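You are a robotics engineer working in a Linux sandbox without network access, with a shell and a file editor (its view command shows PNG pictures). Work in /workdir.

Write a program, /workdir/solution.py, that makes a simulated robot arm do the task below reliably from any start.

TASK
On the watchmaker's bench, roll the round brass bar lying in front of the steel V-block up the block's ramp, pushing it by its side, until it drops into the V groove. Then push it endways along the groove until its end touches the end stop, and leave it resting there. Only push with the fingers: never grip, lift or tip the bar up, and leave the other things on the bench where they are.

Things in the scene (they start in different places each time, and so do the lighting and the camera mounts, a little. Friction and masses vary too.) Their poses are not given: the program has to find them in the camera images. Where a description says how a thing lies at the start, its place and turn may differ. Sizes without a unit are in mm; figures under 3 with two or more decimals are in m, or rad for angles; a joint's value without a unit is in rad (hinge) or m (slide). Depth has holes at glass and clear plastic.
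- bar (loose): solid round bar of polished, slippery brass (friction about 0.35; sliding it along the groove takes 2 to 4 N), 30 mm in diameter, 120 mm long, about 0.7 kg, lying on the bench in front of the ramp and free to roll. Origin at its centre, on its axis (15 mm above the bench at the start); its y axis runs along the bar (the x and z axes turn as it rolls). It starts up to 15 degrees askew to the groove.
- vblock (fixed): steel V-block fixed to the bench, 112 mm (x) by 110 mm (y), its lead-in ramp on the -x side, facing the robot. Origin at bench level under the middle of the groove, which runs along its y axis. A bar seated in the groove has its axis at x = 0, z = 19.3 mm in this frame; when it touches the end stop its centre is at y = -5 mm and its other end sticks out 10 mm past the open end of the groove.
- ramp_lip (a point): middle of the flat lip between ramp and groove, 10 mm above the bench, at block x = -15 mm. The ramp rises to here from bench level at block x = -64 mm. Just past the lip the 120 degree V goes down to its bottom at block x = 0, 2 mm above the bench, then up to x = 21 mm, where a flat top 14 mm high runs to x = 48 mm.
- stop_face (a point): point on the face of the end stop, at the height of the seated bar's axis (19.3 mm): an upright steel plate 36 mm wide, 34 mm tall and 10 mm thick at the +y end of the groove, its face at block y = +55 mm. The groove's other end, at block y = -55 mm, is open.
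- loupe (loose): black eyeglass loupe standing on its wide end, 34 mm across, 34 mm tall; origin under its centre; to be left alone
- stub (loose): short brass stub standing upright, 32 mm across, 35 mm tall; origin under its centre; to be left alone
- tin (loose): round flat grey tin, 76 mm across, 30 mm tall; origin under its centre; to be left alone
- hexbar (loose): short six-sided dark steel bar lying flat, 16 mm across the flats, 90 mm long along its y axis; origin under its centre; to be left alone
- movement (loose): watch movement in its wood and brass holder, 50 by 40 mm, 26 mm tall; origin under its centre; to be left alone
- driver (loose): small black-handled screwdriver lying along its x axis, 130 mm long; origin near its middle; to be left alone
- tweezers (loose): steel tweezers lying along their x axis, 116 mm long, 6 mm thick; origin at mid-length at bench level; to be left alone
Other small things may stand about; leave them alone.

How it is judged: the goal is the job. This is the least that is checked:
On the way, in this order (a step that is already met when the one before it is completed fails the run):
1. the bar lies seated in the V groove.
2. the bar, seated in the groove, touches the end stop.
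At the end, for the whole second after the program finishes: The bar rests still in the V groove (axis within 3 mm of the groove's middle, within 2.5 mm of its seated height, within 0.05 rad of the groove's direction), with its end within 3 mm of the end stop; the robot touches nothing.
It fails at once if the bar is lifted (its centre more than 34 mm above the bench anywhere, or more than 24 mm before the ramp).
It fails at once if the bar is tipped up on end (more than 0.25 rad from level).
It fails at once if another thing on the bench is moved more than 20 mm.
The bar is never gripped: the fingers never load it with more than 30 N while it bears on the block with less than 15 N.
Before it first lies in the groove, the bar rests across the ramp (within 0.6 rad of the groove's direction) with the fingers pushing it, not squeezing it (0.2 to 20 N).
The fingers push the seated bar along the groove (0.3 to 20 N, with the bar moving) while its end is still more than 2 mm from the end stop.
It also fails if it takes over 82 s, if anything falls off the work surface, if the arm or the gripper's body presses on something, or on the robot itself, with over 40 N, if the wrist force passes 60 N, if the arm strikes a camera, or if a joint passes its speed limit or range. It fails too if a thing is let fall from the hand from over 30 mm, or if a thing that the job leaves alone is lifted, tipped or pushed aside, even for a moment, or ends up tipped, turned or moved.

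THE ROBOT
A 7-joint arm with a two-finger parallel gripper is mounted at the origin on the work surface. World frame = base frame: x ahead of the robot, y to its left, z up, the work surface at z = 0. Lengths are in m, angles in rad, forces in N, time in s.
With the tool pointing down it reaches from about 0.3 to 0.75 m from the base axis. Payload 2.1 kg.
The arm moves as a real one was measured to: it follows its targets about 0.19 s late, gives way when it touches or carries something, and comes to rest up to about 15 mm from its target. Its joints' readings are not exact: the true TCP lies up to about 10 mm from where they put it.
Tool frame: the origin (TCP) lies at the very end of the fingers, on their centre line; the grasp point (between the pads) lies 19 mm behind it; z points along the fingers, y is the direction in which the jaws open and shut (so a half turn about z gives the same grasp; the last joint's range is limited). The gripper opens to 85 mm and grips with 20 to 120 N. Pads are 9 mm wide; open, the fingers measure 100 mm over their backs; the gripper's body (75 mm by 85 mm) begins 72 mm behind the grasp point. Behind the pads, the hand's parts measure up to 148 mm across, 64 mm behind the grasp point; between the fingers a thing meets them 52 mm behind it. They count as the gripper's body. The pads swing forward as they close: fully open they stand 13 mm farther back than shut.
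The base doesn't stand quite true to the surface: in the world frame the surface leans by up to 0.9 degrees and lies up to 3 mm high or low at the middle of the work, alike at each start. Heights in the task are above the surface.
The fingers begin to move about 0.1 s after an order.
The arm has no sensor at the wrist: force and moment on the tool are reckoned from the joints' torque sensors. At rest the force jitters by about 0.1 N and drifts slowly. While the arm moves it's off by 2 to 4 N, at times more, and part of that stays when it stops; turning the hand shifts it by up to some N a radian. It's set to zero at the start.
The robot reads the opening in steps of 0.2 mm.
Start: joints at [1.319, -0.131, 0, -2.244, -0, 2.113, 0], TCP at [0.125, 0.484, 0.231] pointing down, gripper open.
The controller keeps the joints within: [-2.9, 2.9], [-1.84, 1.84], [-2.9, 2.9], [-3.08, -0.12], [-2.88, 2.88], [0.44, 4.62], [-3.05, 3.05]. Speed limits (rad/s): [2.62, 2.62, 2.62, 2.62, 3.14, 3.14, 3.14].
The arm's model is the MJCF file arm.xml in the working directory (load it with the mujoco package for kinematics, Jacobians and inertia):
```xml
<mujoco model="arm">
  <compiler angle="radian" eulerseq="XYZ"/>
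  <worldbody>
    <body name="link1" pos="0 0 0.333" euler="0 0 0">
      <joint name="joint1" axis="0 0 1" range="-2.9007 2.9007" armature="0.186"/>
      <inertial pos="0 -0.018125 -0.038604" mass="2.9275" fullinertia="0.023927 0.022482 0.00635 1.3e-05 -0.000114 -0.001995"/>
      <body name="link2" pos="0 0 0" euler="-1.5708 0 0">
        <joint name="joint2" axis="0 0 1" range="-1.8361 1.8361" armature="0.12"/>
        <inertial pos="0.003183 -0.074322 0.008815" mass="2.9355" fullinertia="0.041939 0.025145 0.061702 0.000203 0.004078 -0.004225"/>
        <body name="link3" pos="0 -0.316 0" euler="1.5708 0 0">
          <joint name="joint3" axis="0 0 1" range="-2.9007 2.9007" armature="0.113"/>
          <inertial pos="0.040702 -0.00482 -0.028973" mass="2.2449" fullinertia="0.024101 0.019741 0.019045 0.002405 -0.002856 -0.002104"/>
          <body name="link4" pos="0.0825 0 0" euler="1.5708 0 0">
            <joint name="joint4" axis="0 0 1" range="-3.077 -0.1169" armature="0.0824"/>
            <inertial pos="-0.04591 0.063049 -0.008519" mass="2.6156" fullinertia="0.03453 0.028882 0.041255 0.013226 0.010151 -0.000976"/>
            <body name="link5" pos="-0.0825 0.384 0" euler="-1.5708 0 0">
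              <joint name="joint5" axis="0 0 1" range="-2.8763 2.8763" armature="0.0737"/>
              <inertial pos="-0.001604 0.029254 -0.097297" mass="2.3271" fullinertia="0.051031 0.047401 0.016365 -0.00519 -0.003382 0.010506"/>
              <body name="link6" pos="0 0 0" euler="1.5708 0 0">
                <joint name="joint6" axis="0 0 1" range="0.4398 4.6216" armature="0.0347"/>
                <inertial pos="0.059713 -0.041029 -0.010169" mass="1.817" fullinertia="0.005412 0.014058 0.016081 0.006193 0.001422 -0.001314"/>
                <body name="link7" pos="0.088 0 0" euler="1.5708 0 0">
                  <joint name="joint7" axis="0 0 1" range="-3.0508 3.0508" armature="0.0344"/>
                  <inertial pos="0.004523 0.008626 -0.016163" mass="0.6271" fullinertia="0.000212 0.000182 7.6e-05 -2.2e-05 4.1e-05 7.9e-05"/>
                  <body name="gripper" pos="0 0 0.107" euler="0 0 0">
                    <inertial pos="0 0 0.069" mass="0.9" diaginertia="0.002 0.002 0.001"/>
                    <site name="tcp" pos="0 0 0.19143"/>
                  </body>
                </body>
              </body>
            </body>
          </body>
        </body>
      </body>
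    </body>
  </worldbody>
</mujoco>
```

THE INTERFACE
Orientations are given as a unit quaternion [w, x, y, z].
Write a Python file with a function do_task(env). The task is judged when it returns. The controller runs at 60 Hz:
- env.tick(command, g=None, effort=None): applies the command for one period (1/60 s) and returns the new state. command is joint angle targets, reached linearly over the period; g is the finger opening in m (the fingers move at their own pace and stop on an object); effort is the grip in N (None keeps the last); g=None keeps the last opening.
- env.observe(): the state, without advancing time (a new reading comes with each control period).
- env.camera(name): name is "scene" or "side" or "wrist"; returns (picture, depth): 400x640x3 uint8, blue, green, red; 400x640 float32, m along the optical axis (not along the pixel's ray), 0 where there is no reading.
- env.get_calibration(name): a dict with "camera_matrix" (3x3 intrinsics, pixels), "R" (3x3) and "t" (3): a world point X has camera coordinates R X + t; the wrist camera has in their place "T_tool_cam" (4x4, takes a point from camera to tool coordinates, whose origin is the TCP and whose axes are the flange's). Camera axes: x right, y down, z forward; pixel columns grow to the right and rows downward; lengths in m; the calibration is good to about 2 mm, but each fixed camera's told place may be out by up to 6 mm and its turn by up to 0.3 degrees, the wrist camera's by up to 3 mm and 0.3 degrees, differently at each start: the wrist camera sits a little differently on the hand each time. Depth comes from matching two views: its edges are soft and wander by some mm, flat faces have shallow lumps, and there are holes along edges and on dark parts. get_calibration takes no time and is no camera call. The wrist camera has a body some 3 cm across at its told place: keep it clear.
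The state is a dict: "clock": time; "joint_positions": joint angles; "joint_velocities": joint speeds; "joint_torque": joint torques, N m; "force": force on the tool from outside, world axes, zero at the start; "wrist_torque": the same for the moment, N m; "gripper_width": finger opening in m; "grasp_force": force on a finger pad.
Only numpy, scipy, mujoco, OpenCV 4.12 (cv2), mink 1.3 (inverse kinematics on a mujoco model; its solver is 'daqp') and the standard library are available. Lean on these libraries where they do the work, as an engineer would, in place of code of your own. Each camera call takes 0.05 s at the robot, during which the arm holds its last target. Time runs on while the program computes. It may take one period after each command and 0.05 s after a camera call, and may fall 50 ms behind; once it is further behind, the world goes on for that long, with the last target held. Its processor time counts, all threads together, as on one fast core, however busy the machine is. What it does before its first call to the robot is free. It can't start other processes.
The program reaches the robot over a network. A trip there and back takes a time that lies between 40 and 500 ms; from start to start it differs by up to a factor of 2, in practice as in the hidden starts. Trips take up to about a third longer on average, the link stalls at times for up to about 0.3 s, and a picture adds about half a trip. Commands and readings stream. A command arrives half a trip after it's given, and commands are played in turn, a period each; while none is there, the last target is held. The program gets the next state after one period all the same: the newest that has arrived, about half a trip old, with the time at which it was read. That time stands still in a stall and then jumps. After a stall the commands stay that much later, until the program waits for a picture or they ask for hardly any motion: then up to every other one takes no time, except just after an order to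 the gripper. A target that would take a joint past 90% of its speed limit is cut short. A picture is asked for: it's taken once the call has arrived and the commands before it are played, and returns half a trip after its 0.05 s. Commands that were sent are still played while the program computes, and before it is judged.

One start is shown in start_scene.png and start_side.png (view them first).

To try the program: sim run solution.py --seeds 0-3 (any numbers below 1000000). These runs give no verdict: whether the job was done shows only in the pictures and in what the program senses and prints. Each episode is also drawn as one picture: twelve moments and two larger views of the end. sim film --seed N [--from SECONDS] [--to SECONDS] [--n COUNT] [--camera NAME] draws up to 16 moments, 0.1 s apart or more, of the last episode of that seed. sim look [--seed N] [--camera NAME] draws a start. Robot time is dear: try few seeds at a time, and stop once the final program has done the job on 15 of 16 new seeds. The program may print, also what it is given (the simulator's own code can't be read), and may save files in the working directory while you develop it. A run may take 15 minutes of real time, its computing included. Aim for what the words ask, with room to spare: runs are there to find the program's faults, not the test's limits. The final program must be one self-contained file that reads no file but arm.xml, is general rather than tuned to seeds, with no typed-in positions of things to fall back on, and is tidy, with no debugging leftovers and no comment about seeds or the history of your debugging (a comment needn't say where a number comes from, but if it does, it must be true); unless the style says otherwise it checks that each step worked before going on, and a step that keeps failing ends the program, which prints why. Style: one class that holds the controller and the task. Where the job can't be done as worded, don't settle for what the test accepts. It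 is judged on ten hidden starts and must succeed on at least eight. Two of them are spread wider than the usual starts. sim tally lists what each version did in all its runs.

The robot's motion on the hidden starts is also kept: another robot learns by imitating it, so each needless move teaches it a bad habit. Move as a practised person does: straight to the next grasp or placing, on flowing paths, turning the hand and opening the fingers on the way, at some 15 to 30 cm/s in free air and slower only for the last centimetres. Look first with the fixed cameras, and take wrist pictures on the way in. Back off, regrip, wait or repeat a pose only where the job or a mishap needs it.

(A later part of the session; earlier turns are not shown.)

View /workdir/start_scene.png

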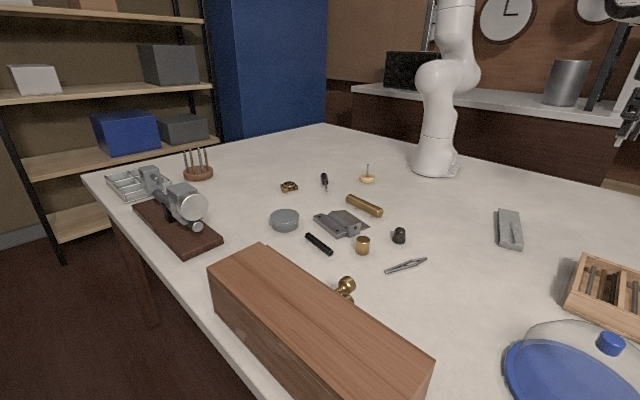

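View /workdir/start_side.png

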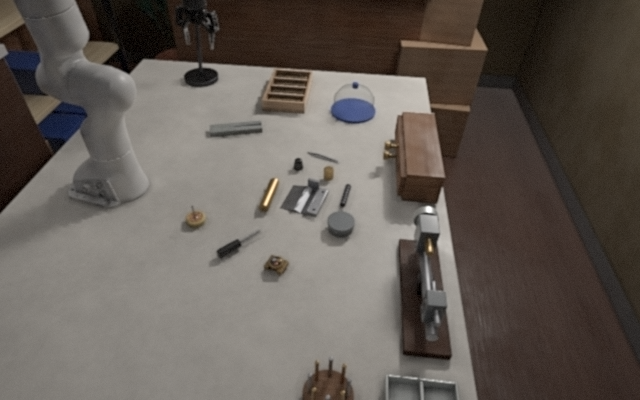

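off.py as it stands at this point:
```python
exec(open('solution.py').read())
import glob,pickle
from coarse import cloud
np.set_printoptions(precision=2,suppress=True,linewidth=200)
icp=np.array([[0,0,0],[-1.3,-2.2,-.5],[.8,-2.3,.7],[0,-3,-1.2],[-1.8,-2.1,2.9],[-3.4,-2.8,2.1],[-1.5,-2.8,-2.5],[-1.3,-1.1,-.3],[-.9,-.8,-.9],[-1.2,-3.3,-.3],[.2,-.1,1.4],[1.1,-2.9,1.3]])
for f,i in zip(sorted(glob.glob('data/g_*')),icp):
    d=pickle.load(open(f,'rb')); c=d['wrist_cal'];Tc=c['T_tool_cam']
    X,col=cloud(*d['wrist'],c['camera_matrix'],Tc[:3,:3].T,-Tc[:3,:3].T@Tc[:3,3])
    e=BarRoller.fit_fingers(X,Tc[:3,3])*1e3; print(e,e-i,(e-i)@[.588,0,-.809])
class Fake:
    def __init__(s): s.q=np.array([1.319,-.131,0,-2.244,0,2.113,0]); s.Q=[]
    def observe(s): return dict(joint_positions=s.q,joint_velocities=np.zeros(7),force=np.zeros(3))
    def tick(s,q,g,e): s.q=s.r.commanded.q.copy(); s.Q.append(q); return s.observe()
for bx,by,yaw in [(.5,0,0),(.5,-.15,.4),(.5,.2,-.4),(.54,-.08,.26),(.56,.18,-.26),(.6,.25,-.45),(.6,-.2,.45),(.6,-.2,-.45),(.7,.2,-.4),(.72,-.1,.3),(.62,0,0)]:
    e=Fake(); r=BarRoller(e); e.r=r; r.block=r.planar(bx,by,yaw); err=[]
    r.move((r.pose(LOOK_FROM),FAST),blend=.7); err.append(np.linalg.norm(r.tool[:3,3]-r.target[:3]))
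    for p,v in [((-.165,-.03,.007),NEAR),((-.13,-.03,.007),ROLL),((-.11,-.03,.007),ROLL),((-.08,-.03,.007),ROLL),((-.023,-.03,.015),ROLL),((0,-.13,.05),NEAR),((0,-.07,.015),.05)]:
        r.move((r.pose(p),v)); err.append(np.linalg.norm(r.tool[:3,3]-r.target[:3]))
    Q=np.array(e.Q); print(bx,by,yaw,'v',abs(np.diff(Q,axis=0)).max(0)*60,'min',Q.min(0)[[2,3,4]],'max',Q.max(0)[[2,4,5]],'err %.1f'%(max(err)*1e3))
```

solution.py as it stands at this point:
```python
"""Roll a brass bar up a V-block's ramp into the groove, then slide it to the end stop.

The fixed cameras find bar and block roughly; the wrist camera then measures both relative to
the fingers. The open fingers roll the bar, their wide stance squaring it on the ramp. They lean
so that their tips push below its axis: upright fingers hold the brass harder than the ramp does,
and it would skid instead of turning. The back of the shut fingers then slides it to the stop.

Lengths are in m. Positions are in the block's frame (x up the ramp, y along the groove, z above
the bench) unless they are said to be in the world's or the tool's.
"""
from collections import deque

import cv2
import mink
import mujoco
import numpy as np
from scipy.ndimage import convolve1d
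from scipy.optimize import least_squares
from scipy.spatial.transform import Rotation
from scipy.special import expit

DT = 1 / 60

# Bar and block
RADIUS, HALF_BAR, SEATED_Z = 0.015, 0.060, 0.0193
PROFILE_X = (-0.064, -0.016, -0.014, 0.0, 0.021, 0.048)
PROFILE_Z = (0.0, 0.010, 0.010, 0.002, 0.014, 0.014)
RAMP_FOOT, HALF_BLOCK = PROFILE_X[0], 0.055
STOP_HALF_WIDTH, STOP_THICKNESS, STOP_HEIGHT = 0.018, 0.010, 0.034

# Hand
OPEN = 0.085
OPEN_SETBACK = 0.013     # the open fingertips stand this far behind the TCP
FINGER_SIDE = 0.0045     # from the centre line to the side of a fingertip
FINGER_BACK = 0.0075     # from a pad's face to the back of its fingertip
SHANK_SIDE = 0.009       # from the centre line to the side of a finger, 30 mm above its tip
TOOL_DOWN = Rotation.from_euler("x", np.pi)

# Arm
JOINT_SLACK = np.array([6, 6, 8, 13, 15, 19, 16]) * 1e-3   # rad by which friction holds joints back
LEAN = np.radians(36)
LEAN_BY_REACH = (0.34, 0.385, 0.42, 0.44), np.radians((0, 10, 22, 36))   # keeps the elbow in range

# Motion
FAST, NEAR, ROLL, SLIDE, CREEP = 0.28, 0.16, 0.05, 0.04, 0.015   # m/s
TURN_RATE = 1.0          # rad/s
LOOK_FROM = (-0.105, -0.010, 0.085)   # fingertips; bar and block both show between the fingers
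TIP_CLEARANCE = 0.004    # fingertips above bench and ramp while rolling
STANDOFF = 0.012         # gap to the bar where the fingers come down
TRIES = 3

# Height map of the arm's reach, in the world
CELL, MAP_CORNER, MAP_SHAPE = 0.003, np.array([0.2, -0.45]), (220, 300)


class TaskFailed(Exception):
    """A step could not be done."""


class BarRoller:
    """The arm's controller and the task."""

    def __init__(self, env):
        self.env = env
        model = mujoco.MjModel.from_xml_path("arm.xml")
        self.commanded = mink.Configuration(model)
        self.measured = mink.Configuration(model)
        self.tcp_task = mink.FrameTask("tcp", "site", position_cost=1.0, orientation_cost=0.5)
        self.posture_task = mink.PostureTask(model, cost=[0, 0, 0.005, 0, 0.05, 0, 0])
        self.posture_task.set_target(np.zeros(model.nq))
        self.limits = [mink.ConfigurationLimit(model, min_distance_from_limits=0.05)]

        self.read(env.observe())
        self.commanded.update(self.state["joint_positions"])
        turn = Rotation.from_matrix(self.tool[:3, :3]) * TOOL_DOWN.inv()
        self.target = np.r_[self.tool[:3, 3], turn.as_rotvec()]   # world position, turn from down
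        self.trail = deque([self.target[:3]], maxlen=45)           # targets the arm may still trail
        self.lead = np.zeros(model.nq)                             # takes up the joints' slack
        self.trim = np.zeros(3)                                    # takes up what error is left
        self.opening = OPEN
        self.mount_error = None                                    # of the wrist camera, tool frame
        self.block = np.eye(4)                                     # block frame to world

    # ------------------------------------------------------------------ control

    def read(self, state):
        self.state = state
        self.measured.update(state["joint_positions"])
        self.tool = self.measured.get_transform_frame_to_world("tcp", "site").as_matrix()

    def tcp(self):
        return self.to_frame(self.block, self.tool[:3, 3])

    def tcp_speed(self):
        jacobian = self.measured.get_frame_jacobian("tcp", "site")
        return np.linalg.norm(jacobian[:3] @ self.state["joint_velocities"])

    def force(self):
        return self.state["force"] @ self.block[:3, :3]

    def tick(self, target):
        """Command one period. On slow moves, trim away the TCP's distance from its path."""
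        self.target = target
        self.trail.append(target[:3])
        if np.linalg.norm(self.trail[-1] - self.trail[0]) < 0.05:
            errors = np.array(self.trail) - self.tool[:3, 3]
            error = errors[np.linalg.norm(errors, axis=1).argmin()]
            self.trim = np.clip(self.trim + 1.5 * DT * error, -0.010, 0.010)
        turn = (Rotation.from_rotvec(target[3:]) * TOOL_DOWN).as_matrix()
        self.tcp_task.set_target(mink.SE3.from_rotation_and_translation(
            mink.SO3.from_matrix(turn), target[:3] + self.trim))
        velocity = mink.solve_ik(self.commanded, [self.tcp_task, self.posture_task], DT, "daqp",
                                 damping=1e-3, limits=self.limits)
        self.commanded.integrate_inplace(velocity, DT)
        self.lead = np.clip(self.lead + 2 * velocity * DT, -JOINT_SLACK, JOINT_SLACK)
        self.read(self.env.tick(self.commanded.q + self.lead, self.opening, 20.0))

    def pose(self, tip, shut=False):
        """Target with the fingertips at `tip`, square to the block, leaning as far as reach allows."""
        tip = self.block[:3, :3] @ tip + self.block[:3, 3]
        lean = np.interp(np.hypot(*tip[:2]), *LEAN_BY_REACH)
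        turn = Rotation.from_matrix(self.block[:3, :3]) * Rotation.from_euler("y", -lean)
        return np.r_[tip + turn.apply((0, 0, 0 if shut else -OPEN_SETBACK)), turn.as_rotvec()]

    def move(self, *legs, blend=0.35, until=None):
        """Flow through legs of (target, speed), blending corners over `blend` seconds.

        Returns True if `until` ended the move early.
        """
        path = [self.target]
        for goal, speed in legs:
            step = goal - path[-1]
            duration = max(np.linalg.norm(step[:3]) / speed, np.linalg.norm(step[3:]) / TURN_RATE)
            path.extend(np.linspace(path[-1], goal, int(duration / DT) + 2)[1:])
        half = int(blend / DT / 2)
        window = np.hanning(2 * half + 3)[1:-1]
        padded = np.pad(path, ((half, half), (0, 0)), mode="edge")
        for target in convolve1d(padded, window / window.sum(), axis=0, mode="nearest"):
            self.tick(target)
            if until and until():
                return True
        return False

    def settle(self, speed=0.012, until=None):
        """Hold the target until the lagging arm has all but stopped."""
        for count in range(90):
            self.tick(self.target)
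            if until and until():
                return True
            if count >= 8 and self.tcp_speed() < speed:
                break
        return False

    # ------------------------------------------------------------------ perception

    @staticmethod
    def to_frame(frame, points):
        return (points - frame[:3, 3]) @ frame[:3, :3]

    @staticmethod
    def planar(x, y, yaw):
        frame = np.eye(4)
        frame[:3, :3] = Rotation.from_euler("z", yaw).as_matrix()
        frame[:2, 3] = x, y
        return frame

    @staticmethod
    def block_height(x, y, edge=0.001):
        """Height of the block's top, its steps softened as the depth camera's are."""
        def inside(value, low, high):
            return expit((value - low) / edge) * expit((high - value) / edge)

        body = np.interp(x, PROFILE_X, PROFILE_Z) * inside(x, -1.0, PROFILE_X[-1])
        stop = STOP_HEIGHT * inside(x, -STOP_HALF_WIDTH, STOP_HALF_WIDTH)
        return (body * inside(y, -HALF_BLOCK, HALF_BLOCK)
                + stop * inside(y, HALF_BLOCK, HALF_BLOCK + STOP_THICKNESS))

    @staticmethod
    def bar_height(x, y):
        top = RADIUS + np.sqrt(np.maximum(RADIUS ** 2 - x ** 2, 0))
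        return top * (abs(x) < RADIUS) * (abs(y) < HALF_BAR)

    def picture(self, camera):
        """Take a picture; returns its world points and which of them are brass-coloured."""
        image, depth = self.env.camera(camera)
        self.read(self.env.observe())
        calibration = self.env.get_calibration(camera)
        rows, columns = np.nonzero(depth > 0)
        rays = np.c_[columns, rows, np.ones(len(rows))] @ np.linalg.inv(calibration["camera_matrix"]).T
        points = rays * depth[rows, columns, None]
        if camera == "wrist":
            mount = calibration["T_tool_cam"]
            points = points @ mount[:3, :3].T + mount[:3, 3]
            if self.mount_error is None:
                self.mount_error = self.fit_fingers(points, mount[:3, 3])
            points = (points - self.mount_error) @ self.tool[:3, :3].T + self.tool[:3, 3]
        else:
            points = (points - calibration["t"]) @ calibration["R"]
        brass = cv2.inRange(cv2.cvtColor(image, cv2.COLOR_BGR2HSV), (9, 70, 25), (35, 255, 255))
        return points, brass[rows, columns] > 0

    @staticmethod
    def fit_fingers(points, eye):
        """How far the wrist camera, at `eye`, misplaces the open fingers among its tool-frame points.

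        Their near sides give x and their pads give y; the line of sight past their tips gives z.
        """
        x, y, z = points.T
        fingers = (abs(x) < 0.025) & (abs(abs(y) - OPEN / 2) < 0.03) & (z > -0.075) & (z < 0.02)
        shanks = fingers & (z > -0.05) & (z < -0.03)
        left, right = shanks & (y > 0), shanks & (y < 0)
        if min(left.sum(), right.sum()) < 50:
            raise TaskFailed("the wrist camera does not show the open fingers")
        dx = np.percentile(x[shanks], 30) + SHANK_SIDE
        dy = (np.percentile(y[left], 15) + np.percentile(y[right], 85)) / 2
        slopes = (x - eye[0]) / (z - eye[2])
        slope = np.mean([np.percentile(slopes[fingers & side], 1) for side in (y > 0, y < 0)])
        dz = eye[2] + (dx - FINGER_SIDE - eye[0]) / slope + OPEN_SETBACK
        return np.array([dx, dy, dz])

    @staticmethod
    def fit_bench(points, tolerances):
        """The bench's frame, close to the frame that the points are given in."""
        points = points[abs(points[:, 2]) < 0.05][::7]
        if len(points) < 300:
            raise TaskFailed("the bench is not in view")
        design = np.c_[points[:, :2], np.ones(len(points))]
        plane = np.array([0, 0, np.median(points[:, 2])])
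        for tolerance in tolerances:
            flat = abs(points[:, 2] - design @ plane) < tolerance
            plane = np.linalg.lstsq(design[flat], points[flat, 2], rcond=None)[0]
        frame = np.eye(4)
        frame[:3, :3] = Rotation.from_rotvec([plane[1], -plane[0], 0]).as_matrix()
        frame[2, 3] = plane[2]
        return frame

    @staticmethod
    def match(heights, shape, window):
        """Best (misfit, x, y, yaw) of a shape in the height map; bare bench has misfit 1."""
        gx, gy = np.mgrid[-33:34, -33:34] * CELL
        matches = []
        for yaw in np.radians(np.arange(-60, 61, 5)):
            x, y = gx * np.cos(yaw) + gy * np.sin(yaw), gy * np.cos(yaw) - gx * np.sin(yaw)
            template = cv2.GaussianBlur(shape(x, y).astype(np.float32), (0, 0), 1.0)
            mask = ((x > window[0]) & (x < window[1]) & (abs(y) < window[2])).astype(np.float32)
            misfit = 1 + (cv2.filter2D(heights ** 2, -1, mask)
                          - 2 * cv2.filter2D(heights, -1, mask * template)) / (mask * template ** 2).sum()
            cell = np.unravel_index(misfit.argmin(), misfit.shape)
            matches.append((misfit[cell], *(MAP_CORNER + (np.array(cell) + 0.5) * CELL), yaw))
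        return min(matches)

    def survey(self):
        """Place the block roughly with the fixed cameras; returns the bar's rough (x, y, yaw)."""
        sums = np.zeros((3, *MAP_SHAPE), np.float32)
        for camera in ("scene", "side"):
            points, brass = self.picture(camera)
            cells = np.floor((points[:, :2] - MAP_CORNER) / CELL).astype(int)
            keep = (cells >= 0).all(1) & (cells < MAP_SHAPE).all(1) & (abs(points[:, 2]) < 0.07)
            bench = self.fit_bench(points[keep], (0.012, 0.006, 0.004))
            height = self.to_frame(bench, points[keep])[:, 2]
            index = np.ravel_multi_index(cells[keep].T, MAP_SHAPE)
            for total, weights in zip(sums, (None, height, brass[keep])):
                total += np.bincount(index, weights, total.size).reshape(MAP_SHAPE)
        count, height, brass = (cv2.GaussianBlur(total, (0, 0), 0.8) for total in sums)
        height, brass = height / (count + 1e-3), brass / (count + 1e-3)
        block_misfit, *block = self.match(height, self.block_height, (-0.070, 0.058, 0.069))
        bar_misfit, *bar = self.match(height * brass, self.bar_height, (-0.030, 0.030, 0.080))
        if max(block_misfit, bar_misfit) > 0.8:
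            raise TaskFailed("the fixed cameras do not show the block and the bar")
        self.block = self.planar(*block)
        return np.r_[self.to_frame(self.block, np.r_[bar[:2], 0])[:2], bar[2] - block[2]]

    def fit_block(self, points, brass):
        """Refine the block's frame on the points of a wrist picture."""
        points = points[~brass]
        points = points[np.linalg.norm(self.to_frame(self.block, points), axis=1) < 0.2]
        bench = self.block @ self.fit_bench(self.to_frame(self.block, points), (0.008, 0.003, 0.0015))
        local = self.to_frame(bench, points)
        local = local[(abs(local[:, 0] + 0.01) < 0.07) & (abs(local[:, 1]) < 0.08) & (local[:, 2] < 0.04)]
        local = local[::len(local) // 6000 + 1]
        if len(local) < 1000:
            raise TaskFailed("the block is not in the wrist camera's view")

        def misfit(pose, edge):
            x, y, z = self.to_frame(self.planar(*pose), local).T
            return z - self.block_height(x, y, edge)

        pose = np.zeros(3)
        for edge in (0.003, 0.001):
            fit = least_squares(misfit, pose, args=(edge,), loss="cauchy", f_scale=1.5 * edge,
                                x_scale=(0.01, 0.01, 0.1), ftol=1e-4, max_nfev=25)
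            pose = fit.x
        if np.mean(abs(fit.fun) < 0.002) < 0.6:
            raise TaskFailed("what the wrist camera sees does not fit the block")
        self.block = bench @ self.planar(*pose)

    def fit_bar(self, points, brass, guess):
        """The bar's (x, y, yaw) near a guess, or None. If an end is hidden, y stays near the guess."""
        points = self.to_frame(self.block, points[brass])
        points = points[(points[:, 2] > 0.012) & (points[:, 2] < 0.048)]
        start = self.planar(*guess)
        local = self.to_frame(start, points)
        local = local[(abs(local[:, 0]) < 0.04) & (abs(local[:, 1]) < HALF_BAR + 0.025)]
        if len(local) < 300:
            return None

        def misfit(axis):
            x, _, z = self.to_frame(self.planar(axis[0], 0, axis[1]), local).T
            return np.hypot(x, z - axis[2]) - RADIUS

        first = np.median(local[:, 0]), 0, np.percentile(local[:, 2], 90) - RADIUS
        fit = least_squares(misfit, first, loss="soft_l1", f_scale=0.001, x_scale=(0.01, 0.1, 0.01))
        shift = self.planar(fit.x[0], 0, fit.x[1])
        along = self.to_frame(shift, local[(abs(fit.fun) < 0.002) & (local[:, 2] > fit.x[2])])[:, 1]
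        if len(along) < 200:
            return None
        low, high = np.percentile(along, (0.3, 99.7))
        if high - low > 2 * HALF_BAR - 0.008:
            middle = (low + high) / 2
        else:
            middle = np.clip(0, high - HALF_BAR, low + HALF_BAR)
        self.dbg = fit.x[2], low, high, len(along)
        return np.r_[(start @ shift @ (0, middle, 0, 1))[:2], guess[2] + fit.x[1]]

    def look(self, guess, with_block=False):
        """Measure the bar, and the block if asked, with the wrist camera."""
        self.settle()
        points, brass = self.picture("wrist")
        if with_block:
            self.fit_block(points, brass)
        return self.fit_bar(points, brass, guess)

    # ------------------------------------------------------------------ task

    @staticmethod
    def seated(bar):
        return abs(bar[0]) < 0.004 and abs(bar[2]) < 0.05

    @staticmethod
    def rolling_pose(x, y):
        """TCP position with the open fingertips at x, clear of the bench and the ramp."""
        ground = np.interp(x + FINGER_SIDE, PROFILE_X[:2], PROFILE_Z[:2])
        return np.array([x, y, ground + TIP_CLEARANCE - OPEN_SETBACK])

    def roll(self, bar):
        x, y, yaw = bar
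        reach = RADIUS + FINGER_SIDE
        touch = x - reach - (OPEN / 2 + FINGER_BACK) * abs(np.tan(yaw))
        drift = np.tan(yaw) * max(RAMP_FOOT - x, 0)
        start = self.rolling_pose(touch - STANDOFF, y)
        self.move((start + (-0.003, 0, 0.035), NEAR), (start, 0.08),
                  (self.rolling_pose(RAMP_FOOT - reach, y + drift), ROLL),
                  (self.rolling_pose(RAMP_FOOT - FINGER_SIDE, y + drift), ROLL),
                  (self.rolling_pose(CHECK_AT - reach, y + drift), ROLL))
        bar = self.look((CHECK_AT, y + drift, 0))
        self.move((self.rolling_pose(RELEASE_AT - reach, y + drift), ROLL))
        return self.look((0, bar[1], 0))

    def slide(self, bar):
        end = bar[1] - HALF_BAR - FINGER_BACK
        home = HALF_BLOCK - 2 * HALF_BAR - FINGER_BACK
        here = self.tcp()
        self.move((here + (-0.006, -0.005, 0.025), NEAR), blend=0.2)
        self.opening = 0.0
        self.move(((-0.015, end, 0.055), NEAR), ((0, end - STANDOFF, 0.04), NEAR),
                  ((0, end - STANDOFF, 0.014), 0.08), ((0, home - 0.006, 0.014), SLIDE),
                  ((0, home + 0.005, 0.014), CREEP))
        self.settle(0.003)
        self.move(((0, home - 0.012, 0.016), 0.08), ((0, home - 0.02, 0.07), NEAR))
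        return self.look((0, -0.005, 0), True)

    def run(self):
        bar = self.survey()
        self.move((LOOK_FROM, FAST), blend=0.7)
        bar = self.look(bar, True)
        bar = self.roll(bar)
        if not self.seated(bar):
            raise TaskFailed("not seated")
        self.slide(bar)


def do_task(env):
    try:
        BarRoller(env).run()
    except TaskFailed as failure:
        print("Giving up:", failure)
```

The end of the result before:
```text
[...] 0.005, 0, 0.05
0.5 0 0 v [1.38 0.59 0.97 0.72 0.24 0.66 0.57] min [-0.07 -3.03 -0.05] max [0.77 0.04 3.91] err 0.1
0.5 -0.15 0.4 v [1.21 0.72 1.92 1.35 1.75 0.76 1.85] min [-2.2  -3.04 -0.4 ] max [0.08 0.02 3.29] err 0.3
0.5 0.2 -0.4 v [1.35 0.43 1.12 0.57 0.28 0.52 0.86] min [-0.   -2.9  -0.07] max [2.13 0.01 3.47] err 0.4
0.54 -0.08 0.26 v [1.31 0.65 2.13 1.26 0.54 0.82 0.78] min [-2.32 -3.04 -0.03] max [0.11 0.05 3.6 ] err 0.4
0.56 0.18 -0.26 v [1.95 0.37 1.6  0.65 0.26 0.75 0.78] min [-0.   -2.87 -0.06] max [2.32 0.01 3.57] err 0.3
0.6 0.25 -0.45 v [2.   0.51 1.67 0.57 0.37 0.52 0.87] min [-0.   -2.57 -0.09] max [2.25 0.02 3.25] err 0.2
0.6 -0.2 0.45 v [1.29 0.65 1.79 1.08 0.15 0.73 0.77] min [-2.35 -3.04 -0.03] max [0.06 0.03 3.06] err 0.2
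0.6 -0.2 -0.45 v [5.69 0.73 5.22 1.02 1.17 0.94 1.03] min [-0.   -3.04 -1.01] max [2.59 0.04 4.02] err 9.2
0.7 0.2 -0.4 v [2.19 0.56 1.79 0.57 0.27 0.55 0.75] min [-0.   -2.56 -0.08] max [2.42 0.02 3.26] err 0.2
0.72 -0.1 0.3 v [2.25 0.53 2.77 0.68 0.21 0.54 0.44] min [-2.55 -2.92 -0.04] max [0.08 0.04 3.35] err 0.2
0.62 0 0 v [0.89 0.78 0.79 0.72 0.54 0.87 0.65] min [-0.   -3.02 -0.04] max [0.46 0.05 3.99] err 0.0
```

```bash
cd /workdir; python - <<'E'
import re
s=open('solution.py').read()
s=re.sub(r"cost=\[0, 0, .*, 0, 0\]\)","cost=[0, 0, 0.05, 0, 0, 0, 0])",s)
a=s.index('    def tick('); b=s.index('    def pose(')
s=s[:a]+'''    def solve(self, configuration, target):
        """Take one step of inverse kinematics towards a target."""
        turn = (Rotation.from_rotvec(target[3:]) * TOOL_DOWN).as_matrix()
        self.tcp_task.set_target(
            mink.SE3.from_rotation_and_translation(mink.SO3.from_matrix(turn), target[:3]))
        velocity = mink.solve_ik(configuration, [self.tcp_task, self.elbow_task], DT, "daqp",
                                 damping=1e-3, limits=self.limits)
        return configuration.integrate(velocity, DT)

    def send(self, joints):
        """Command one period, leading each joint by its slack in the direction it last moved."""
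        self.lead = np.clip(self.lead + 2 * (joints - self.commanded.q), -JOINT_SLACK, JOINT_SLACK)
        self.commanded.update(joints)
        self.read(self.env.tick(joints + self.lead, self.opening, 20.0))

    def tick(self, target):
        """Follow a target for one period. On slow moves, trim away the TCP's distance from its path."""
        self.target = target
        self.trail.append(target[:3])
        if len(self.trail) == self.trail.maxlen and np.linalg.norm(target[:3] - self.trail[0]) < 0.05:
            errors = np.array(self.trail) - self.tool[:3, 3]
            error = errors[np.linalg.norm(errors, axis=1).argmin()]
            self.trim = np.clip(self.trim + 1.5 * DT * error, -0.010, 0.010)
        self.send(self.solve(self.commanded, target + np.r_[self.trim, 0, 0, 0]))

    @staticmethod
    def blended(path, seconds):
        """A path with its corners and changes of speed rounded off."""
        half = int(seconds / DT / 2)
        window = np.hanning(2 * half + 3)[1:-1]
        padded = np.pad(path, ((half, half), (0, 0)), mode="edge")
        return convolve1d(padded, window / window.sum(), axis=0, mode="nearest")

    def swing(self, target):
        """Go to a leaning pose in joint space, since the wrist passes through straight on the way."""
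        goal = mink.Configuration(self.commanded.model, np.r_[np.arctan2(target[1], target[0]), LEANING])
        for _ in range(40):
            goal.update(self.solve(goal, target))
        here = self.commanded.get_transform_frame_to_world("tcp", "site").translation()
        duration = max(np.linalg.norm(target[:3] - here) / FAST,
                       abs(goal.q - self.commanded.q).max() / TURN_RATE)
        for joints in self.blended(np.linspace(self.commanded.q, goal.q, int(duration / DT) + 2), 0.7):
            self.send(joints)
        self.target = target
        self.trail.clear()

'''+s[b:]
a=s.index("        half = int(blend / DT / 2)"); b=s.index("            self.tick(target)\n            if until")
s=s[:a]+"        for target in self.blended(path, blend):\n"+s[b:]
s=s.replace("posture_task","elbow_task")
a=s.index("        turn = Rotation.from_matrix(self.tool[:3, :3]) * TOOL"); b=s.index("        self.lead = np.zeros")
s=s[:a]+'''        self.target = None                                         # world position, turn from down
        self.trail = deque(maxlen=45)                              # targets the arm may still trail
'''+s[b:]
s=s.replace("LEAN = np.radians(36)\n","LEANING = (0.5, 0, -2.6, 0, 3.8, 0)   # joints 2 to 7, roughly, when the fingers lean\n").replace("TURN_RATE = 1.0 ","TURN_RATE = 1.2 ")
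open('solution.py','w').write(s)
s=open('off.py').read()
s=s.replace("r.move((r.pose(LOOK_FROM),FAST),blend=.7);","e.P=[];r.swing(r.pose(LOOK_FROM)); n=len(e.Q); P=np.array(e.P); print('   ',n,[(round(np.hypot(*p[:2]),2),round(p[2],2)) for p in P[::25].tolist()].__repr__().replace('np.float64',''),(np.linalg.norm(np.diff(P,axis=0),axis=1).max()*60).round(2));")
s=s.replace("s.Q.append(q);","s.Q.append(q); s.P.append(s.r.tool[:3,3].copy());").replace("Q=np.array(e.Q);","Q=np.array(e.Q)[n:];").replace("Q.min(0)[[2,3,4]]","Q.min(0)[[2,3,4,5]]")
open('off.py','w').write(s)
E
python off.py | tail -22
```

```text
    169 [((0.5), 0.23), ((0.5), 0.22), ((0.49), 0.19), ((0.47), 0.15), ((0.45), 0.12), ((0.43), 0.09), ((0.4), 0.07)] 0.33
0.5 0 0 v [1.12 0.38 0.82 0.71 3.15 0.57 3.14] min [-0.2  -2.96 -0.02  2.88] max [0.06 2.84 3.21] err 4.3
    206 [((0.5), 0.23), ((0.51), 0.23), ((0.57), 0.21), ((0.62), 0.2), ((0.64), 0.18), ((0.63), 0.14), ((0.58), 0.11), ((0.5), 0.08), ((0.46), 0.07)] 0.55
0.5 -0.15 0.4 v [0.2  0.29 0.1  0.82 0.86 0.39 1.04] min [-0.01 -2.44 -2.14  3.7 ] max [ 0.01 -1.6   3.86] err 0.1
    143 [((0.5), 0.23), ((0.52), 0.22), ((0.62), 0.21), ((0.66), 0.18), ((0.6), 0.11), ((0.48), 0.08)] 0.57
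0.5 0.2 -0.4 v [0.32 0.34 0.1  0.63 0.75 0.71 0.82] min [-0.02 -2.73  1.17  3.58] max [0.01 2.35 3.85] err 0.1
    193 [((0.5), 0.23), ((0.51), 0.22), ((0.54), 0.19), ((0.56), 0.16), ((0.57), 0.13), ((0.55), 0.1), ((0.51), 0.08), ((0.47), 0.07)] 0.5
0.54 -0.08 0.26 v [0.31 0.28 0.22 0.83 1.91 0.69 2.  ] min [-0.01 -2.76 -1.81  3.44] max [ 0.01 -0.92  3.83] err 0.2
    145 [((0.5), 0.23), ((0.52), 0.22), ((0.59), 0.2), ((0.63), 0.16), ((0.6), 0.11), ((0.52), 0.08)] 0.55
0.56 0.18 -0.26 v [0.4  0.32 0.05 0.59 0.77 0.1  1.03] min [-0.   -2.67  0.81  3.64] max [0.01 1.7  3.78] err 0.0
    154 [((0.5), 0.23), ((0.53), 0.23), ((0.66), 0.25), ((0.75), 0.25), ((0.75), 0.19), ((0.64), 0.1), ((0.58), 0.07)] 0.54
0.6 0.25 -0.45 v [0.29 0.4  0.08 0.7  0.59 0.37 0.76] min [-0.01 -2.19  1.72  3.68] max [0.   2.22 3.95] err 0.0
    225 [((0.5), 0.23), ((0.52), 0.23), ((0.6), 0.24), ((0.67), 0.24), ((0.72), 0.24), ((0.75), 0.22), ((0.73), 0.18), ((0.68), 0.13), ((0.6), 0.08)] 0.51
0.6 -0.2 0.45 v [0.46 2.13 0.45 4.18 1.   1.63 1.61] min [-0.02 -1.88 -2.51  3.81] max [ 0.02 -2.04  4.25] err 2.9
    209 [((0.5), 0.23), ((0.51), 0.22), ((0.53), 0.19), ((0.55), 0.16), ((0.56), 0.13), ((0.56), 0.1), ((0.55), 0.09), ((0.54), 0.08), ((0.53), 0.07)] 0.37
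0.6 -0.2 -0.45 v [0.45 0.48 0.11 0.34 0.73 0.58 0.65] min [-0.01 -2.87 -0.26  3.5 ] max [0.01 0.39 3.96] err 0.0
    165 [((0.5), 0.23), ((0.53), 0.23), ((0.66), 0.25), ((0.76), 0.27), ((0.79), 0.23), ((0.74), 0.15), ((0.65), 0.08)] 0.54
0.7 0.2 -0.4 v [0.29 0.39 0.09 0.73 0.64 0.54 0.83] min [-0.01 -1.92  1.88  3.6 ] max [0.01 2.22 3.86] err 0.1
    219 [((0.5), 0.23), ((0.52), 0.23), ((0.59), 0.23), ((0.66), 0.24), ((0.71), 0.23), ((0.74), 0.21), ((0.74), 0.18), ((0.71), 0.13), ((0.65), 0.08)] 0.46
0.72 -0.1 0.3 v [0.43 1.61 0.4  3.17 0.99 1.33 1.27] min [-0.02 -2.12 -2.62  3.59] max [ 0.02 -1.49  4.06] err 12.5
    184 [((0.5), 0.23), ((0.51), 0.22), ((0.53), 0.18), ((0.54), 0.14), ((0.55), 0.11), ((0.54), 0.09), ((0.53), 0.08), ((0.52), 0.07)] 0.33
0.62 0 0 v [0.46 0.52 0.2  0.35 1.   0.58 0.65] min [-0.01 -2.9  -0.7   3.48] max [ 0.02 -0.07  3.99] err 0.0
```

```bash
cd /workdir; sed -i 's/range(40)/range(150)/' solution.py; sed -i 's/print(bx,by,yaw,/print(bx,by,yaw,Q[0],/' off.py; for c in "0.01, 0, 0.01" "0.008, 0, 0.014"; do sed -i "s/cost=\[0, 0, .*, 0, 0\])/cost=[0, 0, $c, 0, 0])/" solution.py; echo $c; python off.py | tail -22; done
```

```text
0.01, 0, 0.01
    169 [((0.5), 0.23), ((0.5), 0.22), ((0.49), 0.19), ((0.47), 0.15), ((0.45), 0.12), ((0.43), 0.09), ((0.4), 0.07)] 0.33
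0.5 0 0 [-0.02 -0.23 -0.02 -2.96  0.03  2.98 -0.06] v [0.75 0.38 0.47 0.2  0.74 0.6  0.68] min [-0.03 -2.96 -0.47  2.9 ] max [0.21 0.14 3.92] err 0.2
    206 [((0.5), 0.23), ((0.51), 0.23), ((0.57), 0.21), ((0.62), 0.19), ((0.64), 0.17), ((0.63), 0.14), ((0.58), 0.1), ((0.5), 0.08), ((0.46), 0.07)] 0.54
0.5 -0.15 0.4 [-0.5   0.39 -0.51 -2.46 -1.75  3.97  0.55] v [0.37 0.57 0.64 0.75 0.66 0.59 0.69] min [-1.05 -2.46 -1.75  3.94] max [-0.42 -1.23  4.49] err 0.8
    141 [((0.5), 0.23), ((0.52), 0.22), ((0.62), 0.2), ((0.66), 0.16), ((0.59), 0.1), ((0.48), 0.07)] 0.57
0.5 0.2 -0.4 [ 0.41  0.48  0.66 -2.38  1.76  4.08 -0.55] v [0.76 0.41 0.78 0.6  0.75 0.7  0.93] min [-0.54 -2.74  1.11  3.48] max [0.98 1.8  4.16] err 0.9
    193 [((0.5), 0.23), ((0.51), 0.22), ((0.54), 0.19), ((0.56), 0.16), ((0.57), 0.13), ((0.55), 0.09), ((0.51), 0.07), ((0.47), 0.07)] 0.5
0.54 -0.08 0.26 [-0.85  0.21  0.11 -2.76 -1.27  3.69  0.32] v [1.86 0.34 1.97 0.62 2.42 0.86 2.34] min [ 0.1  -2.86 -1.44  3.22] max [ 0.9  -0.14  3.69] err 4.1
    145 [((0.5), 0.23), ((0.52), 0.22), ((0.6), 0.2), ((0.64), 0.16), ((0.61), 0.11), ((0.52), 0.08)] 0.55
0.56 0.18 -0.26 [ 0.56  0.36  0.33 -2.46  1.62  3.82 -0.63] v [0.59 0.35 0.58 0.5  0.8  0.53 0.91] min [-0.79 -2.73  0.28  3.43] max [0.33 1.62 3.83] err 0.9
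    166 [((0.5), 0.23), ((0.53), 0.22), ((0.66), 0.2), ((0.75), 0.18), ((0.77), 0.15), ((0.69), 0.1), ((0.59), 0.07)] 0.52
0.6 0.25 -0.45 [ 0.03  1.1   1.12 -1.84  1.45  4.59 -0.86] v [0.47 0.31 0.29 0.71 0.39 0.26 0.71] min [ 0.93 -2.15  1.16  4.33] max [1.18 1.45 4.59] err 0.4
    225 [((0.5), 0.23), ((0.52), 0.22), ((0.61), 0.2), ((0.69), 0.18), ((0.74), 0.17), ((0.76), 0.15), ((0.74), 0.12), ((0.68), 0.09), ((0.6), 0.07)] 0.54
0.6 -0.2 0.45 [ 0.06  1.1  -1.16 -1.92 -1.41  4.59  0.86] v [0.94 0.35 0.35 2.03 0.39 0.52 1.06] min [-1.22 -1.92 -1.41  4.46] max [-1.02 -1.17  4.59] err 1.9
    209 [((0.5), 0.23), ((0.51), 0.22), ((0.53), 0.19), ((0.54), 0.15), ((0.55), 0.13), ((0.56), 0.1), ((0.55), 0.09), ((0.54), 0.08), ((0.53), 0.07)] 0.36
0.6 -0.2 -0.45 [-0.05  0.2  -0.16 -2.78  0.32  3.61 -0.06] v [0.68 0.48 0.34 0.33 0.64 0.58 0.64] min [-0.16 -2.87 -0.15  3.49] max [0.11 0.32 3.96] err 0.2
    165 [((0.5), 0.23), ((0.53), 0.22), ((0.67), 0.2), ((0.78), 0.19), ((0.81), 0.17), ((0.75), 0.12), ((0.65), 0.08)] 0.62
0.7 0.2 -0.4 [-0.15  1.22  1.21 -1.67  1.3   4.56 -1.17] v [0.45 0.41 0.27 0.71 0.39 0.28 0.72] min [ 0.87 -1.91  1.14  4.12] max [1.21 1.38 4.59] err 0.4
    219 [((0.5), 0.23), ((0.51), 0.22), ((0.53), 0.18), ((0.55), 0.14), ((0.57), 0.1), ((0.58), 0.07), ((0.6), 0.06), ((0.62), 0.06), ((0.64), 0.07)] 0.33
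0.72 -0.1 0.3 [-1.23  0.59  0.9  -2.37 -0.08  3.22 -0.77] v [0.26 0.27 0.28 0.49 0.26 0.4  0.35] min [ 0.55 -2.42 -0.2   2.92] max [0.9  0.19 3.36] err 0.4
    184 [((0.5), 0.23), ((0.51), 0.22), ((0.53), 0.18), ((0.54), 0.14), ((0.55), 0.11), ((0.54), 0.09), ((0.53), 0.08), ((0.52), 0.07)] 0.33
0.62 0 0 [-0.06  0.18  0.03 -2.83 -0.06  3.63  0.02] v [0.74 0.52 0.45 0.35 0.64 0.58 0.28] min [ 0.01 -2.9  -0.3   3.45] max [ 0.31 -0.04  3.99] err 0.1
0.008, 0, 0.014
    169 [((0.5), 0.23), ((0.5), 0.22), ((0.49), 0.19), ((0.47), 0.15), ((0.45), 0.12), ((0.43), 0.09), ((0.4), 0.07)] 0.33
0.5 0 0 [-0.01 -0.23 -0.03 -2.96  0.02  2.98 -0.05] v [0.97 0.38 0.59 0.18 0.67 0.61 0.51] min [-0.05 -2.96 -0.37  2.9 ] max [0.45 0.09 3.91] err 0.3
    206 [((0.5), 0.23), ((0.52), 0.22), ((0.58), 0.17), ((0.63), 0.12), ((0.65), 0.08), ((0.63), 0.06), ((0.57), 0.05), ((0.49), 0.06), ((0.46), 0.07)] 0.55
0.5 -0.15 0.4 [ 0.22  0.96 -1.25 -2.46 -1.4   4.59  0.56] v [0.34 0.27 0.33 0.71 0.48 0.   0.58] min [-1.25 -2.46 -1.4   4.59] max [-1.02 -1.13  4.59] err 1.0
    166 [((0.5), 0.23), ((0.52), 0.22), ((0.61), 0.16), ((0.66), 0.11), ((0.64), 0.07), ((0.56), 0.05), ((0.47), 0.07)] 0.43
0.5 0.2 -0.4 [-0.12  0.96  1.21 -2.39  1.45  4.59 -0.54] v [0.58 0.49 0.32 0.63 0.22 0.   0.41] min [ 1.02 -2.6   1.07  4.59] max [1.29 1.45 4.59] err 0.9
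    209 [((0.5), 0.23), ((0.5), 0.22), ((0.5), 0.15), ((0.48), 0.08), ((0.46), 0.04), ((0.45), 0.01), ((0.45), 0.01), ((0.46), 0.05), ((0.46), 0.07)] 0.39
0.54 -0.08 0.26 [-1.99  0.47  1.42 -2.94 -0.17  3.43 -0.8 ] v [0.94 0.44 0.94 0.35 0.4  0.76 0.51] min [ 0.77 -2.94 -0.2   3.22] max [ 1.42 -0.03  3.6 ] err 0.9
    166 [((0.5), 0.23), ((0.52), 0.21), ((0.6), 0.14), ((0.65), 0.08), ((0.64), 0.05), ((0.58), 0.05), ((0.51), 0.07)] 0.44
0.56 0.18 -0.26 [-0.37  1.07  1.3  -2.42  1.25  4.59 -0.81] v [0.54 0.14 0.39 0.58 0.47 0.   0.7 ] min [ 1.07 -2.55  0.9   4.59] max [1.34 1.25 4.59] err 0.8
    166 [((0.5), 0.23), ((0.53), 0.22), ((0.66), 0.2), ((0.75), 0.18), ((0.77), 0.15), ((0.69), 0.1), ((0.59), 0.07)] 0.52
0.6 0.25 -0.45 [ 0.03  1.1   1.13 -1.84  1.45  4.59 -0.86] v [0.49 0.27 0.3  0.72 0.39 0.   0.71] min [ 1.   -2.14  1.11  4.59] max [1.22 1.45 4.59] err 0.7
    225 [((0.5), 0.23), ((0.52), 0.22), ((0.61), 0.2), ((0.69), 0.18), ((0.74), 0.17), ((0.76), 0.15), ((0.74), 0.12), ((0.68), 0.09), ((0.6), 0.07)] 0.54
0.6 -0.2 0.45 [ 0.06  1.1  -1.16 -1.92 -1.41  4.59  0.86] v [1.54 0.67 1.79 3.16 1.56 1.44 1.33] min [-1.94 -1.92 -1.41  4.44] max [-1.02 -0.58  4.59] err 27.0
    209 [((0.5), 0.23), ((0.51), 0.22), ((0.53), 0.19), ((0.54), 0.15), ((0.55), 0.12), ((0.55), 0.1), ((0.55), 0.08), ((0.54), 0.07), ((0.53), 0.07)] 0.35
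0.6 -0.2 -0.45 [ 0.12  0.21 -0.35 -2.78  0.22  3.6   0.07] v [0.78 0.48 0.47 0.33 0.65 0.58 0.29] min [-0.35 -2.87 -0.12  3.49] max [0.15 0.22 3.96] err 0.3
    166 [((0.5), 0.23), ((0.53), 0.22), ((0.67), 0.19), ((0.78), 0.19), ((0.81), 0.17), ((0.75), 0.12), ((0.66), 0.08)] 0.62
0.7 0.2 -0.4 [-0.16  1.27  1.25 -1.67  1.26  4.59 -1.18] v [0.49 0.26 0.29 0.73 0.39 0.   0.68] min [ 1.11 -1.91  0.9   4.59] max [1.4  1.26 4.59] err 0.6
    219 [((0.5), 0.23), ((0.51), 0.22), ((0.53), 0.18), ((0.55), 0.14), ((0.57), 0.1), ((0.58), 0.07), ((0.6), 0.06), ((0.62), 0.06), ((0.64), 0.07)] 0.33
0.72 -0.1 0.3 [-1.23  0.58  0.91 -2.37 -0.04  3.22 -0.81] v [0.27 0.28 0.28 0.49 0.12 0.39 0.41] min [ 0.58 -2.42 -0.09  2.92] max [0.91 0.08 3.35] err 0.2
    184 [((0.5), 0.23), ((0.51), 0.22), ((0.53), 0.18), ((0.54), 0.14), ((0.55), 0.11), ((0.54), 0.09), ((0.53), 0.08), ((0.52), 0.07)] 0.33
0.62 0 0 [-0.09  0.18  0.05 -2.83 -0.05  3.63 -0.01] v [0.78 0.52 0.52 0.35 0.64 0.58 0.35] min [ 0.04 -2.9  -0.17  3.45] max [ 0.4  -0.01  3.99] err 0.1
```

```bash
cd /workdir; python - <<'E'
import re
s=open('solution.py').read()
s=re.sub(r"cost=\[0, 0, .*, 0, 0\]\)","cost=[0, 0, 0.05, 0, 0, 0, 0])",s).replace("range(150)","range(40)")
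a=s.index('    def swing('); b=s.index('    def pose(')
s=s[:a]+'''    def swing(self, target):
        """Take the TCP straight to a leaning pose, turning the wrist's joints evenly on the way.

        The wrist passes through straight, where following an orientation would spin it.
        """
        model = self.commanded.model
        goal = mink.Configuration(model, np.r_[np.arctan2(target[1], target[0]), LEANING])
        for _ in range(40):
            goal.update(self.solve(goal, target))
        place = mink.FrameTask("tcp", "site", position_cost=1.0, orientation_cost=0.0)
        wrist = mink.PostureTask(model, cost=[0, 0, 0.1, 0, 0.1, 0.1, 0.1])
        here = self.tool[:3, 3]
        duration = max(np.linalg.norm(target[:3] - here) / FAST,
                       abs(goal.q - self.commanded.q).max() / TURN_RATE)
        path = np.linspace(np.r_[here, self.commanded.q], np.r_[target[:3], goal.q], int(duration / DT))
        for point in self.blended(path, 0.7):
            turn = self.commanded.get_transform_frame_to_world("tcp", "site").rotation()
            place.set_target(mink.SE3.from_rotation_and_translation(turn, point[:3]))
            wrist.set_target(point[3:])
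            velocity = mink.solve_ik(self.commanded, [place, wrist], DT, "daqp", limits=self.limits)
            self.send(self.commanded.integrate(velocity, DT))
        self.target = target
        self.trail.clear()

'''+s[b:]
open('solution.py','w').write(s)
E
cat > mc.py <<'E'
exec(open('solution.py').read())
import sys
np.set_printoptions(precision=2,suppress=True,linewidth=220)
class Fake:
    def __init__(s): s.q=np.array([1.319,-.131,0,-2.244,0,2.113,0]); s.Q=[]; s.Z=[]
    def observe(s): return dict(joint_positions=s.q,joint_velocities=np.zeros(7),force=np.zeros(3))
    def tick(s,q,g,e): s.q=s.r.commanded.q.copy(); s.Q.append(s.q); s.Z.append(np.degrees(np.arccos(-s.r.tool[2,2].clip(-1,1)))); return s.observe()
import itertools
k=float(sys.argv[1])
for a,b,c in itertools.product((-1,0,1),(-1,0,1),(-1,0,1)):
    bx,by,yaw=.6+.06*a*k,.05+.14*b*k,.29*c*k
    e=Fake(); r=BarRoller(e); e.r=r; r.block=r.planar(bx,by,yaw); err=[]
    r.swing(r.pose(LOOK_FROM)); n=len(e.Q); err.append(np.linalg.norm(r.tool[:3,3]-r.target[:3]))
    for p,v in [((-.165,-.03,.007),NEAR),((-.13,-.03,.007),ROLL),((-.11,-.03,.007),ROLL),((-.08,-.03,.007),ROLL),((-.023,-.03,.015),ROLL),((0,-.13,.05),NEAR),((0,-.07,.015),.05)]:
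        r.move((r.pose(p),v)); err.append(np.linalg.norm(r.tool[:3,3]-r.target[:3]))
    Q=np.array(e.Q); V=abs(np.diff(Q,axis=0))*60; print(np.array([bx,by,yaw]),'v %.1f %.1f'%(V[:n].max(),V[n:].max()),'q4 %.2f'%Q[:,3].min(),'q5',np.array([Q[n:,4].min(),Q[n:,4].max()]),'q6',np.array([Q[n:,5].min(),Q[n:,5].max()]),'lean %.0f'%max(e.Z),'err %.1f'%(max(err)*1e3))
E
python mc.py 1 > a.txt & python mc.py 1.5 > b.txt; wait; cat a.txt; echo; cat b.txt
```

```text
[ 0.54 -0.09 -0.29] v 1.4 4.3 q4 -3.03 q5 [-2.83  0.61] q6 [2.86 3.71] lean 36 err 4.7
[ 0.54 -0.09  0.  ] v 1.4 3.2 q4 -3.03 q5 [-1.13 -0.4 ] q6 [3.27 3.95] lean 36 err 7.5
[ 0.54 -0.09  0.29] v 2.1 1.3 q4 -3.03 q5 [-1.89 -1.06] q6 [3.54 3.78] lean 36 err 0.1
[ 0.54  0.05 -0.29] v 1.2 7.0 q4 -3.03 q5 [0.29 2.83] q6 [3.36 3.88] lean 36 err 3.1
[0.54 0.05 0.  ] v 1.2 3.7 q4 -3.03 q5 [-0.33  0.46] q6 [3.11 3.96] lean 36 err 0.3
[0.54 0.05 0.29] v 1.3 2.9 q4 -3.03 q5 [-1.29 -0.46] q6 [3.26 3.94] lean 36 err 10.5
[ 0.54  0.19 -0.29] v 1.1 0.6 q4 -2.90 q5 [0.91 1.78] q6 [3.6  3.76] lean 36 err 0.1
[0.54 0.19 0.  ] v 1.0 2.9 q4 -2.97 q5 [0.25 1.23] q6 [3.37 3.92] lean 36 err 0.4
[0.54 0.19 0.29] v 1.0 0.8 q4 -3.03 q5 [-0.45  0.09] q6 [3.39 4.01] lean 36 err 0.0
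[ 0.6  -0.09 -0.29] v 1.1 0.6 q4 -3.03 q5 [-0.2  0.4] q6 [3.56 3.99] lean 36 err 0.0
[ 0.6  -0.09  0.  ] v 1.2 1.6 q4 -3.03 q5 [-1.32 -0.4 ] q6 [3.51 3.94] lean 36 err 0.1
[ 0.6  -0.09  0.29] v 1.5 1.5 q4 -3.03 q5 [-2.11 -1.14] q6 [3.61 3.75] lean 36 err 0.2
[ 0.6   0.05 -0.29] v 0.9 1.1 q4 -2.99 q5 [0.38 1.17] q6 [3.62 3.86] lean 36 err 0.0
[0.6  0.05 0.  ] v 0.9 0.7 q4 -3.03 q5 [-0.37  0.21] q6 [3.55 3.94] lean 36 err 0.0
[0.6  0.05 0.29] v 1.0 1.8 q4 -3.03 q5 [-1.55 -0.52] q6 [3.53 3.91] lean 36 err 0.1
[ 0.6   0.19 -0.29] v 1.1 1.1 q4 -2.82 q5 [1.05 1.83] q6 [3.61 3.74] lean 36 err 0.0
[0.6  0.19 0.  ] v 0.8 1.0 q4 -2.86 q5 [0.27 1.  ] q6 [3.56 3.88] lean 36 err 0.0
[0.6  0.19 0.29] v 0.8 1.0 q4 -2.90 q5 [-0.65  0.  ] q6 [3.49 3.95] lean 36 err 0.0
[ 0.66 -0.09 -0.29] v 0.8 0.7 q4 -3.01 q5 [-0.15  0.52] q6 [3.46 3.86] lean 36 err 0.0
[ 0.66 -0.09  0.  ] v 0.8 3.6 q4 -3.03 q5 [-2.  -0.4] q6 [3.43 3.82] lean 37 err 0.3
[ 0.66 -0.09  0.29] v 1.2 1.4 q4 -3.03 q5 [-2.35 -1.24] q6 [3.57 3.8 ] lean 36 err 0.3
[ 0.66  0.05 -0.29] v 0.8 1.4 q4 -2.88 q5 [0.54 1.34] q6 [3.51 3.79] lean 36 err 0.0
[0.66 0.05 0.  ] v 0.8 0.9 q4 -2.92 q5 [-0.48  0.22] q6 [3.45 3.88] lean 36 err 0.0
[0.66 0.05 0.29] v 0.8 2.9 q4 -2.93 q5 [-2.12 -0.59] q6 [3.47 3.79] lean 36 err 0.3
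[ 0.66  0.19 -0.29] v 1.1 1.2 q4 -2.76 q5 [1.36 1.95] q6 [3.54 3.71] lean 36 err 0.1
[0.66 0.19 0.  ] v 0.7 1.3 q4 -2.76 q5 [0.35 1.12] q6 [3.45 3.78] lean 36 err 0.0
[0.66 0.19 0.29] v 0.7 1.6 q4 -2.78 q5 [-1.23 -0.1 ] q6 [3.37 3.82] lean 36 err 1.7

[ 0.51 -0.16 -0.43] v 1.3 6.3 q4 -3.03 q5 [-2.83  0.94] q6 [2.85 3.44] lean 36 err 5.8
[ 0.51 -0.16  0.  ] v 1.9 5.8 q4 -3.03 q5 [-2.6  -0.68] q6 [3.38 3.88] lean 36 err 1.3
[ 0.51 -0.16  0.43] v 6.7 0.9 q4 -3.03 q5 [-2.2  -1.75] q6 [3.74 3.9 ] lean 36 err 0.1
[ 0.51  0.05 -0.43] v 1.3 3.4 q4 -3.03 q5 [0.55 2.83] q6 [3.43 3.81] lean 36 err 1.5
[0.51 0.05 0.  ] v 0.8 4.6 q4 -3.03 q5 [-0.37  0.15] q6 [2.95 3.88] lean 36 err 0.6
[0.51 0.05 0.43] v 2.2 4.3 q4 -3.03 q5 [-2.83 -0.73] q6 [3.39 3.86] lean 36 err 1.1
[ 0.51  0.26 -0.43] v 1.3 0.6 q4 -2.82 q5 [1.59 2.17] q6 [3.73 3.93] lean 36 err 0.0
[0.51 0.26 0.  ] v 1.1 2.3 q4 -2.89 q5 [0.54 1.63] q6 [3.44 3.83] lean 36 err 0.2
[0.51 0.26 0.43] v 1.0 0.8 q4 -3.00 q5 [-0.48  0.06] q6 [3.39 4.01] lean 36 err 0.0
[ 0.6  -0.16 -0.43] v 1.1 0.6 q4 -3.03 q5 [-0.1   0.52] q6 [3.55 3.96] lean 36 err 0.0
[ 0.6  -0.16  0.  ] v 1.2 2.0 q4 -3.03 q5 [-1.88 -0.67] q6 [3.53 3.83] lean 36 err 0.2
[ 0.6  -0.16  0.43] v 2.1 1.2 q4 -3.03 q5 [-2.39 -1.89] q6 [3.75 4.01] lean 36 err 0.1
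[ 0.6   0.05 -0.43] v 1.0 1.2 q4 -2.97 q5 [0.74 1.59] q6 [3.64 3.79] lean 36 err 0.0
[0.6  0.05 0.  ] v 0.9 0.7 q4 -3.03 q5 [-0.37  0.21] q6 [3.55 3.94] lean 36 err 0.0
[0.6  0.05 0.43] v 1.1 1.6 q4 -3.03 q5 [-1.96 -0.88] q6 [3.57 3.8 ] lean 36 err 0.2
[ 0.6   0.26 -0.43] v 1.5 0.7 q4 -2.74 q5 [1.75 2.21] q6 [3.7  3.93] lean 36 err 0.0
[0.6  0.26 0.  ] v 0.9 1.4 q4 -2.76 q5 [0.64 1.45] q6 [3.54 3.78] lean 36 err 0.0
[0.6  0.26 0.43] v 0.8 1.4 q4 -2.81 q5 [-1.01 -0.15] q6 [3.43 3.89] lean 36 err 0.2
[ 0.69 -0.16 -0.43] v 0.8 1.2 q4 -2.99 q5 [0.12 0.89] q6 [3.4  3.76] lean 36 err 0.0
[ 0.69 -0.16  0.  ] v 0.9 3.6 q4 -3.03 q5 [-2.44 -0.68] q6 [3.44 3.7 ] lean 36 err 0.7
[ 0.69 -0.16  0.43] v 1.4 38.3 q4 -3.03 q5 [-2.53 -2.05] q6 [3.81 4.26] lean 37 err 56.1
[ 0.69  0.05 -0.43] v 1.0 1.4 q4 -2.84 q5 [1.22 1.86] q6 [3.5 3.7] lean 36 err 0.1
[0.69 0.05 0.  ] v 0.7 1.1 q4 -2.86 q5 [-0.6   0.23] q6 [3.39 3.81] lean 36 err 0.1
[0.69 0.05 0.43] v 0.9 1.5 q4 -2.89 q5 [-2.42 -1.09] q6 [3.53 3.79] lean 36 err 0.3
[ 0.69  0.26 -0.43] v 1.8 0.9 q4 -2.68 q5 [2.05 2.32] q6 [3.72 3.99] lean 38 err 0.0
[0.69 0.26 0.  ] v 1.0 2.2 q4 -2.66 q5 [0.88 1.97] q6 [3.39 3.66] lean 36 err 0.8
[0.69 0.26 0.43] v 0.6 1.7 q4 -2.65 q5 [-0.9  -0.29] q6 [3.22 3.7 ] lean 36 err 2.0
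```

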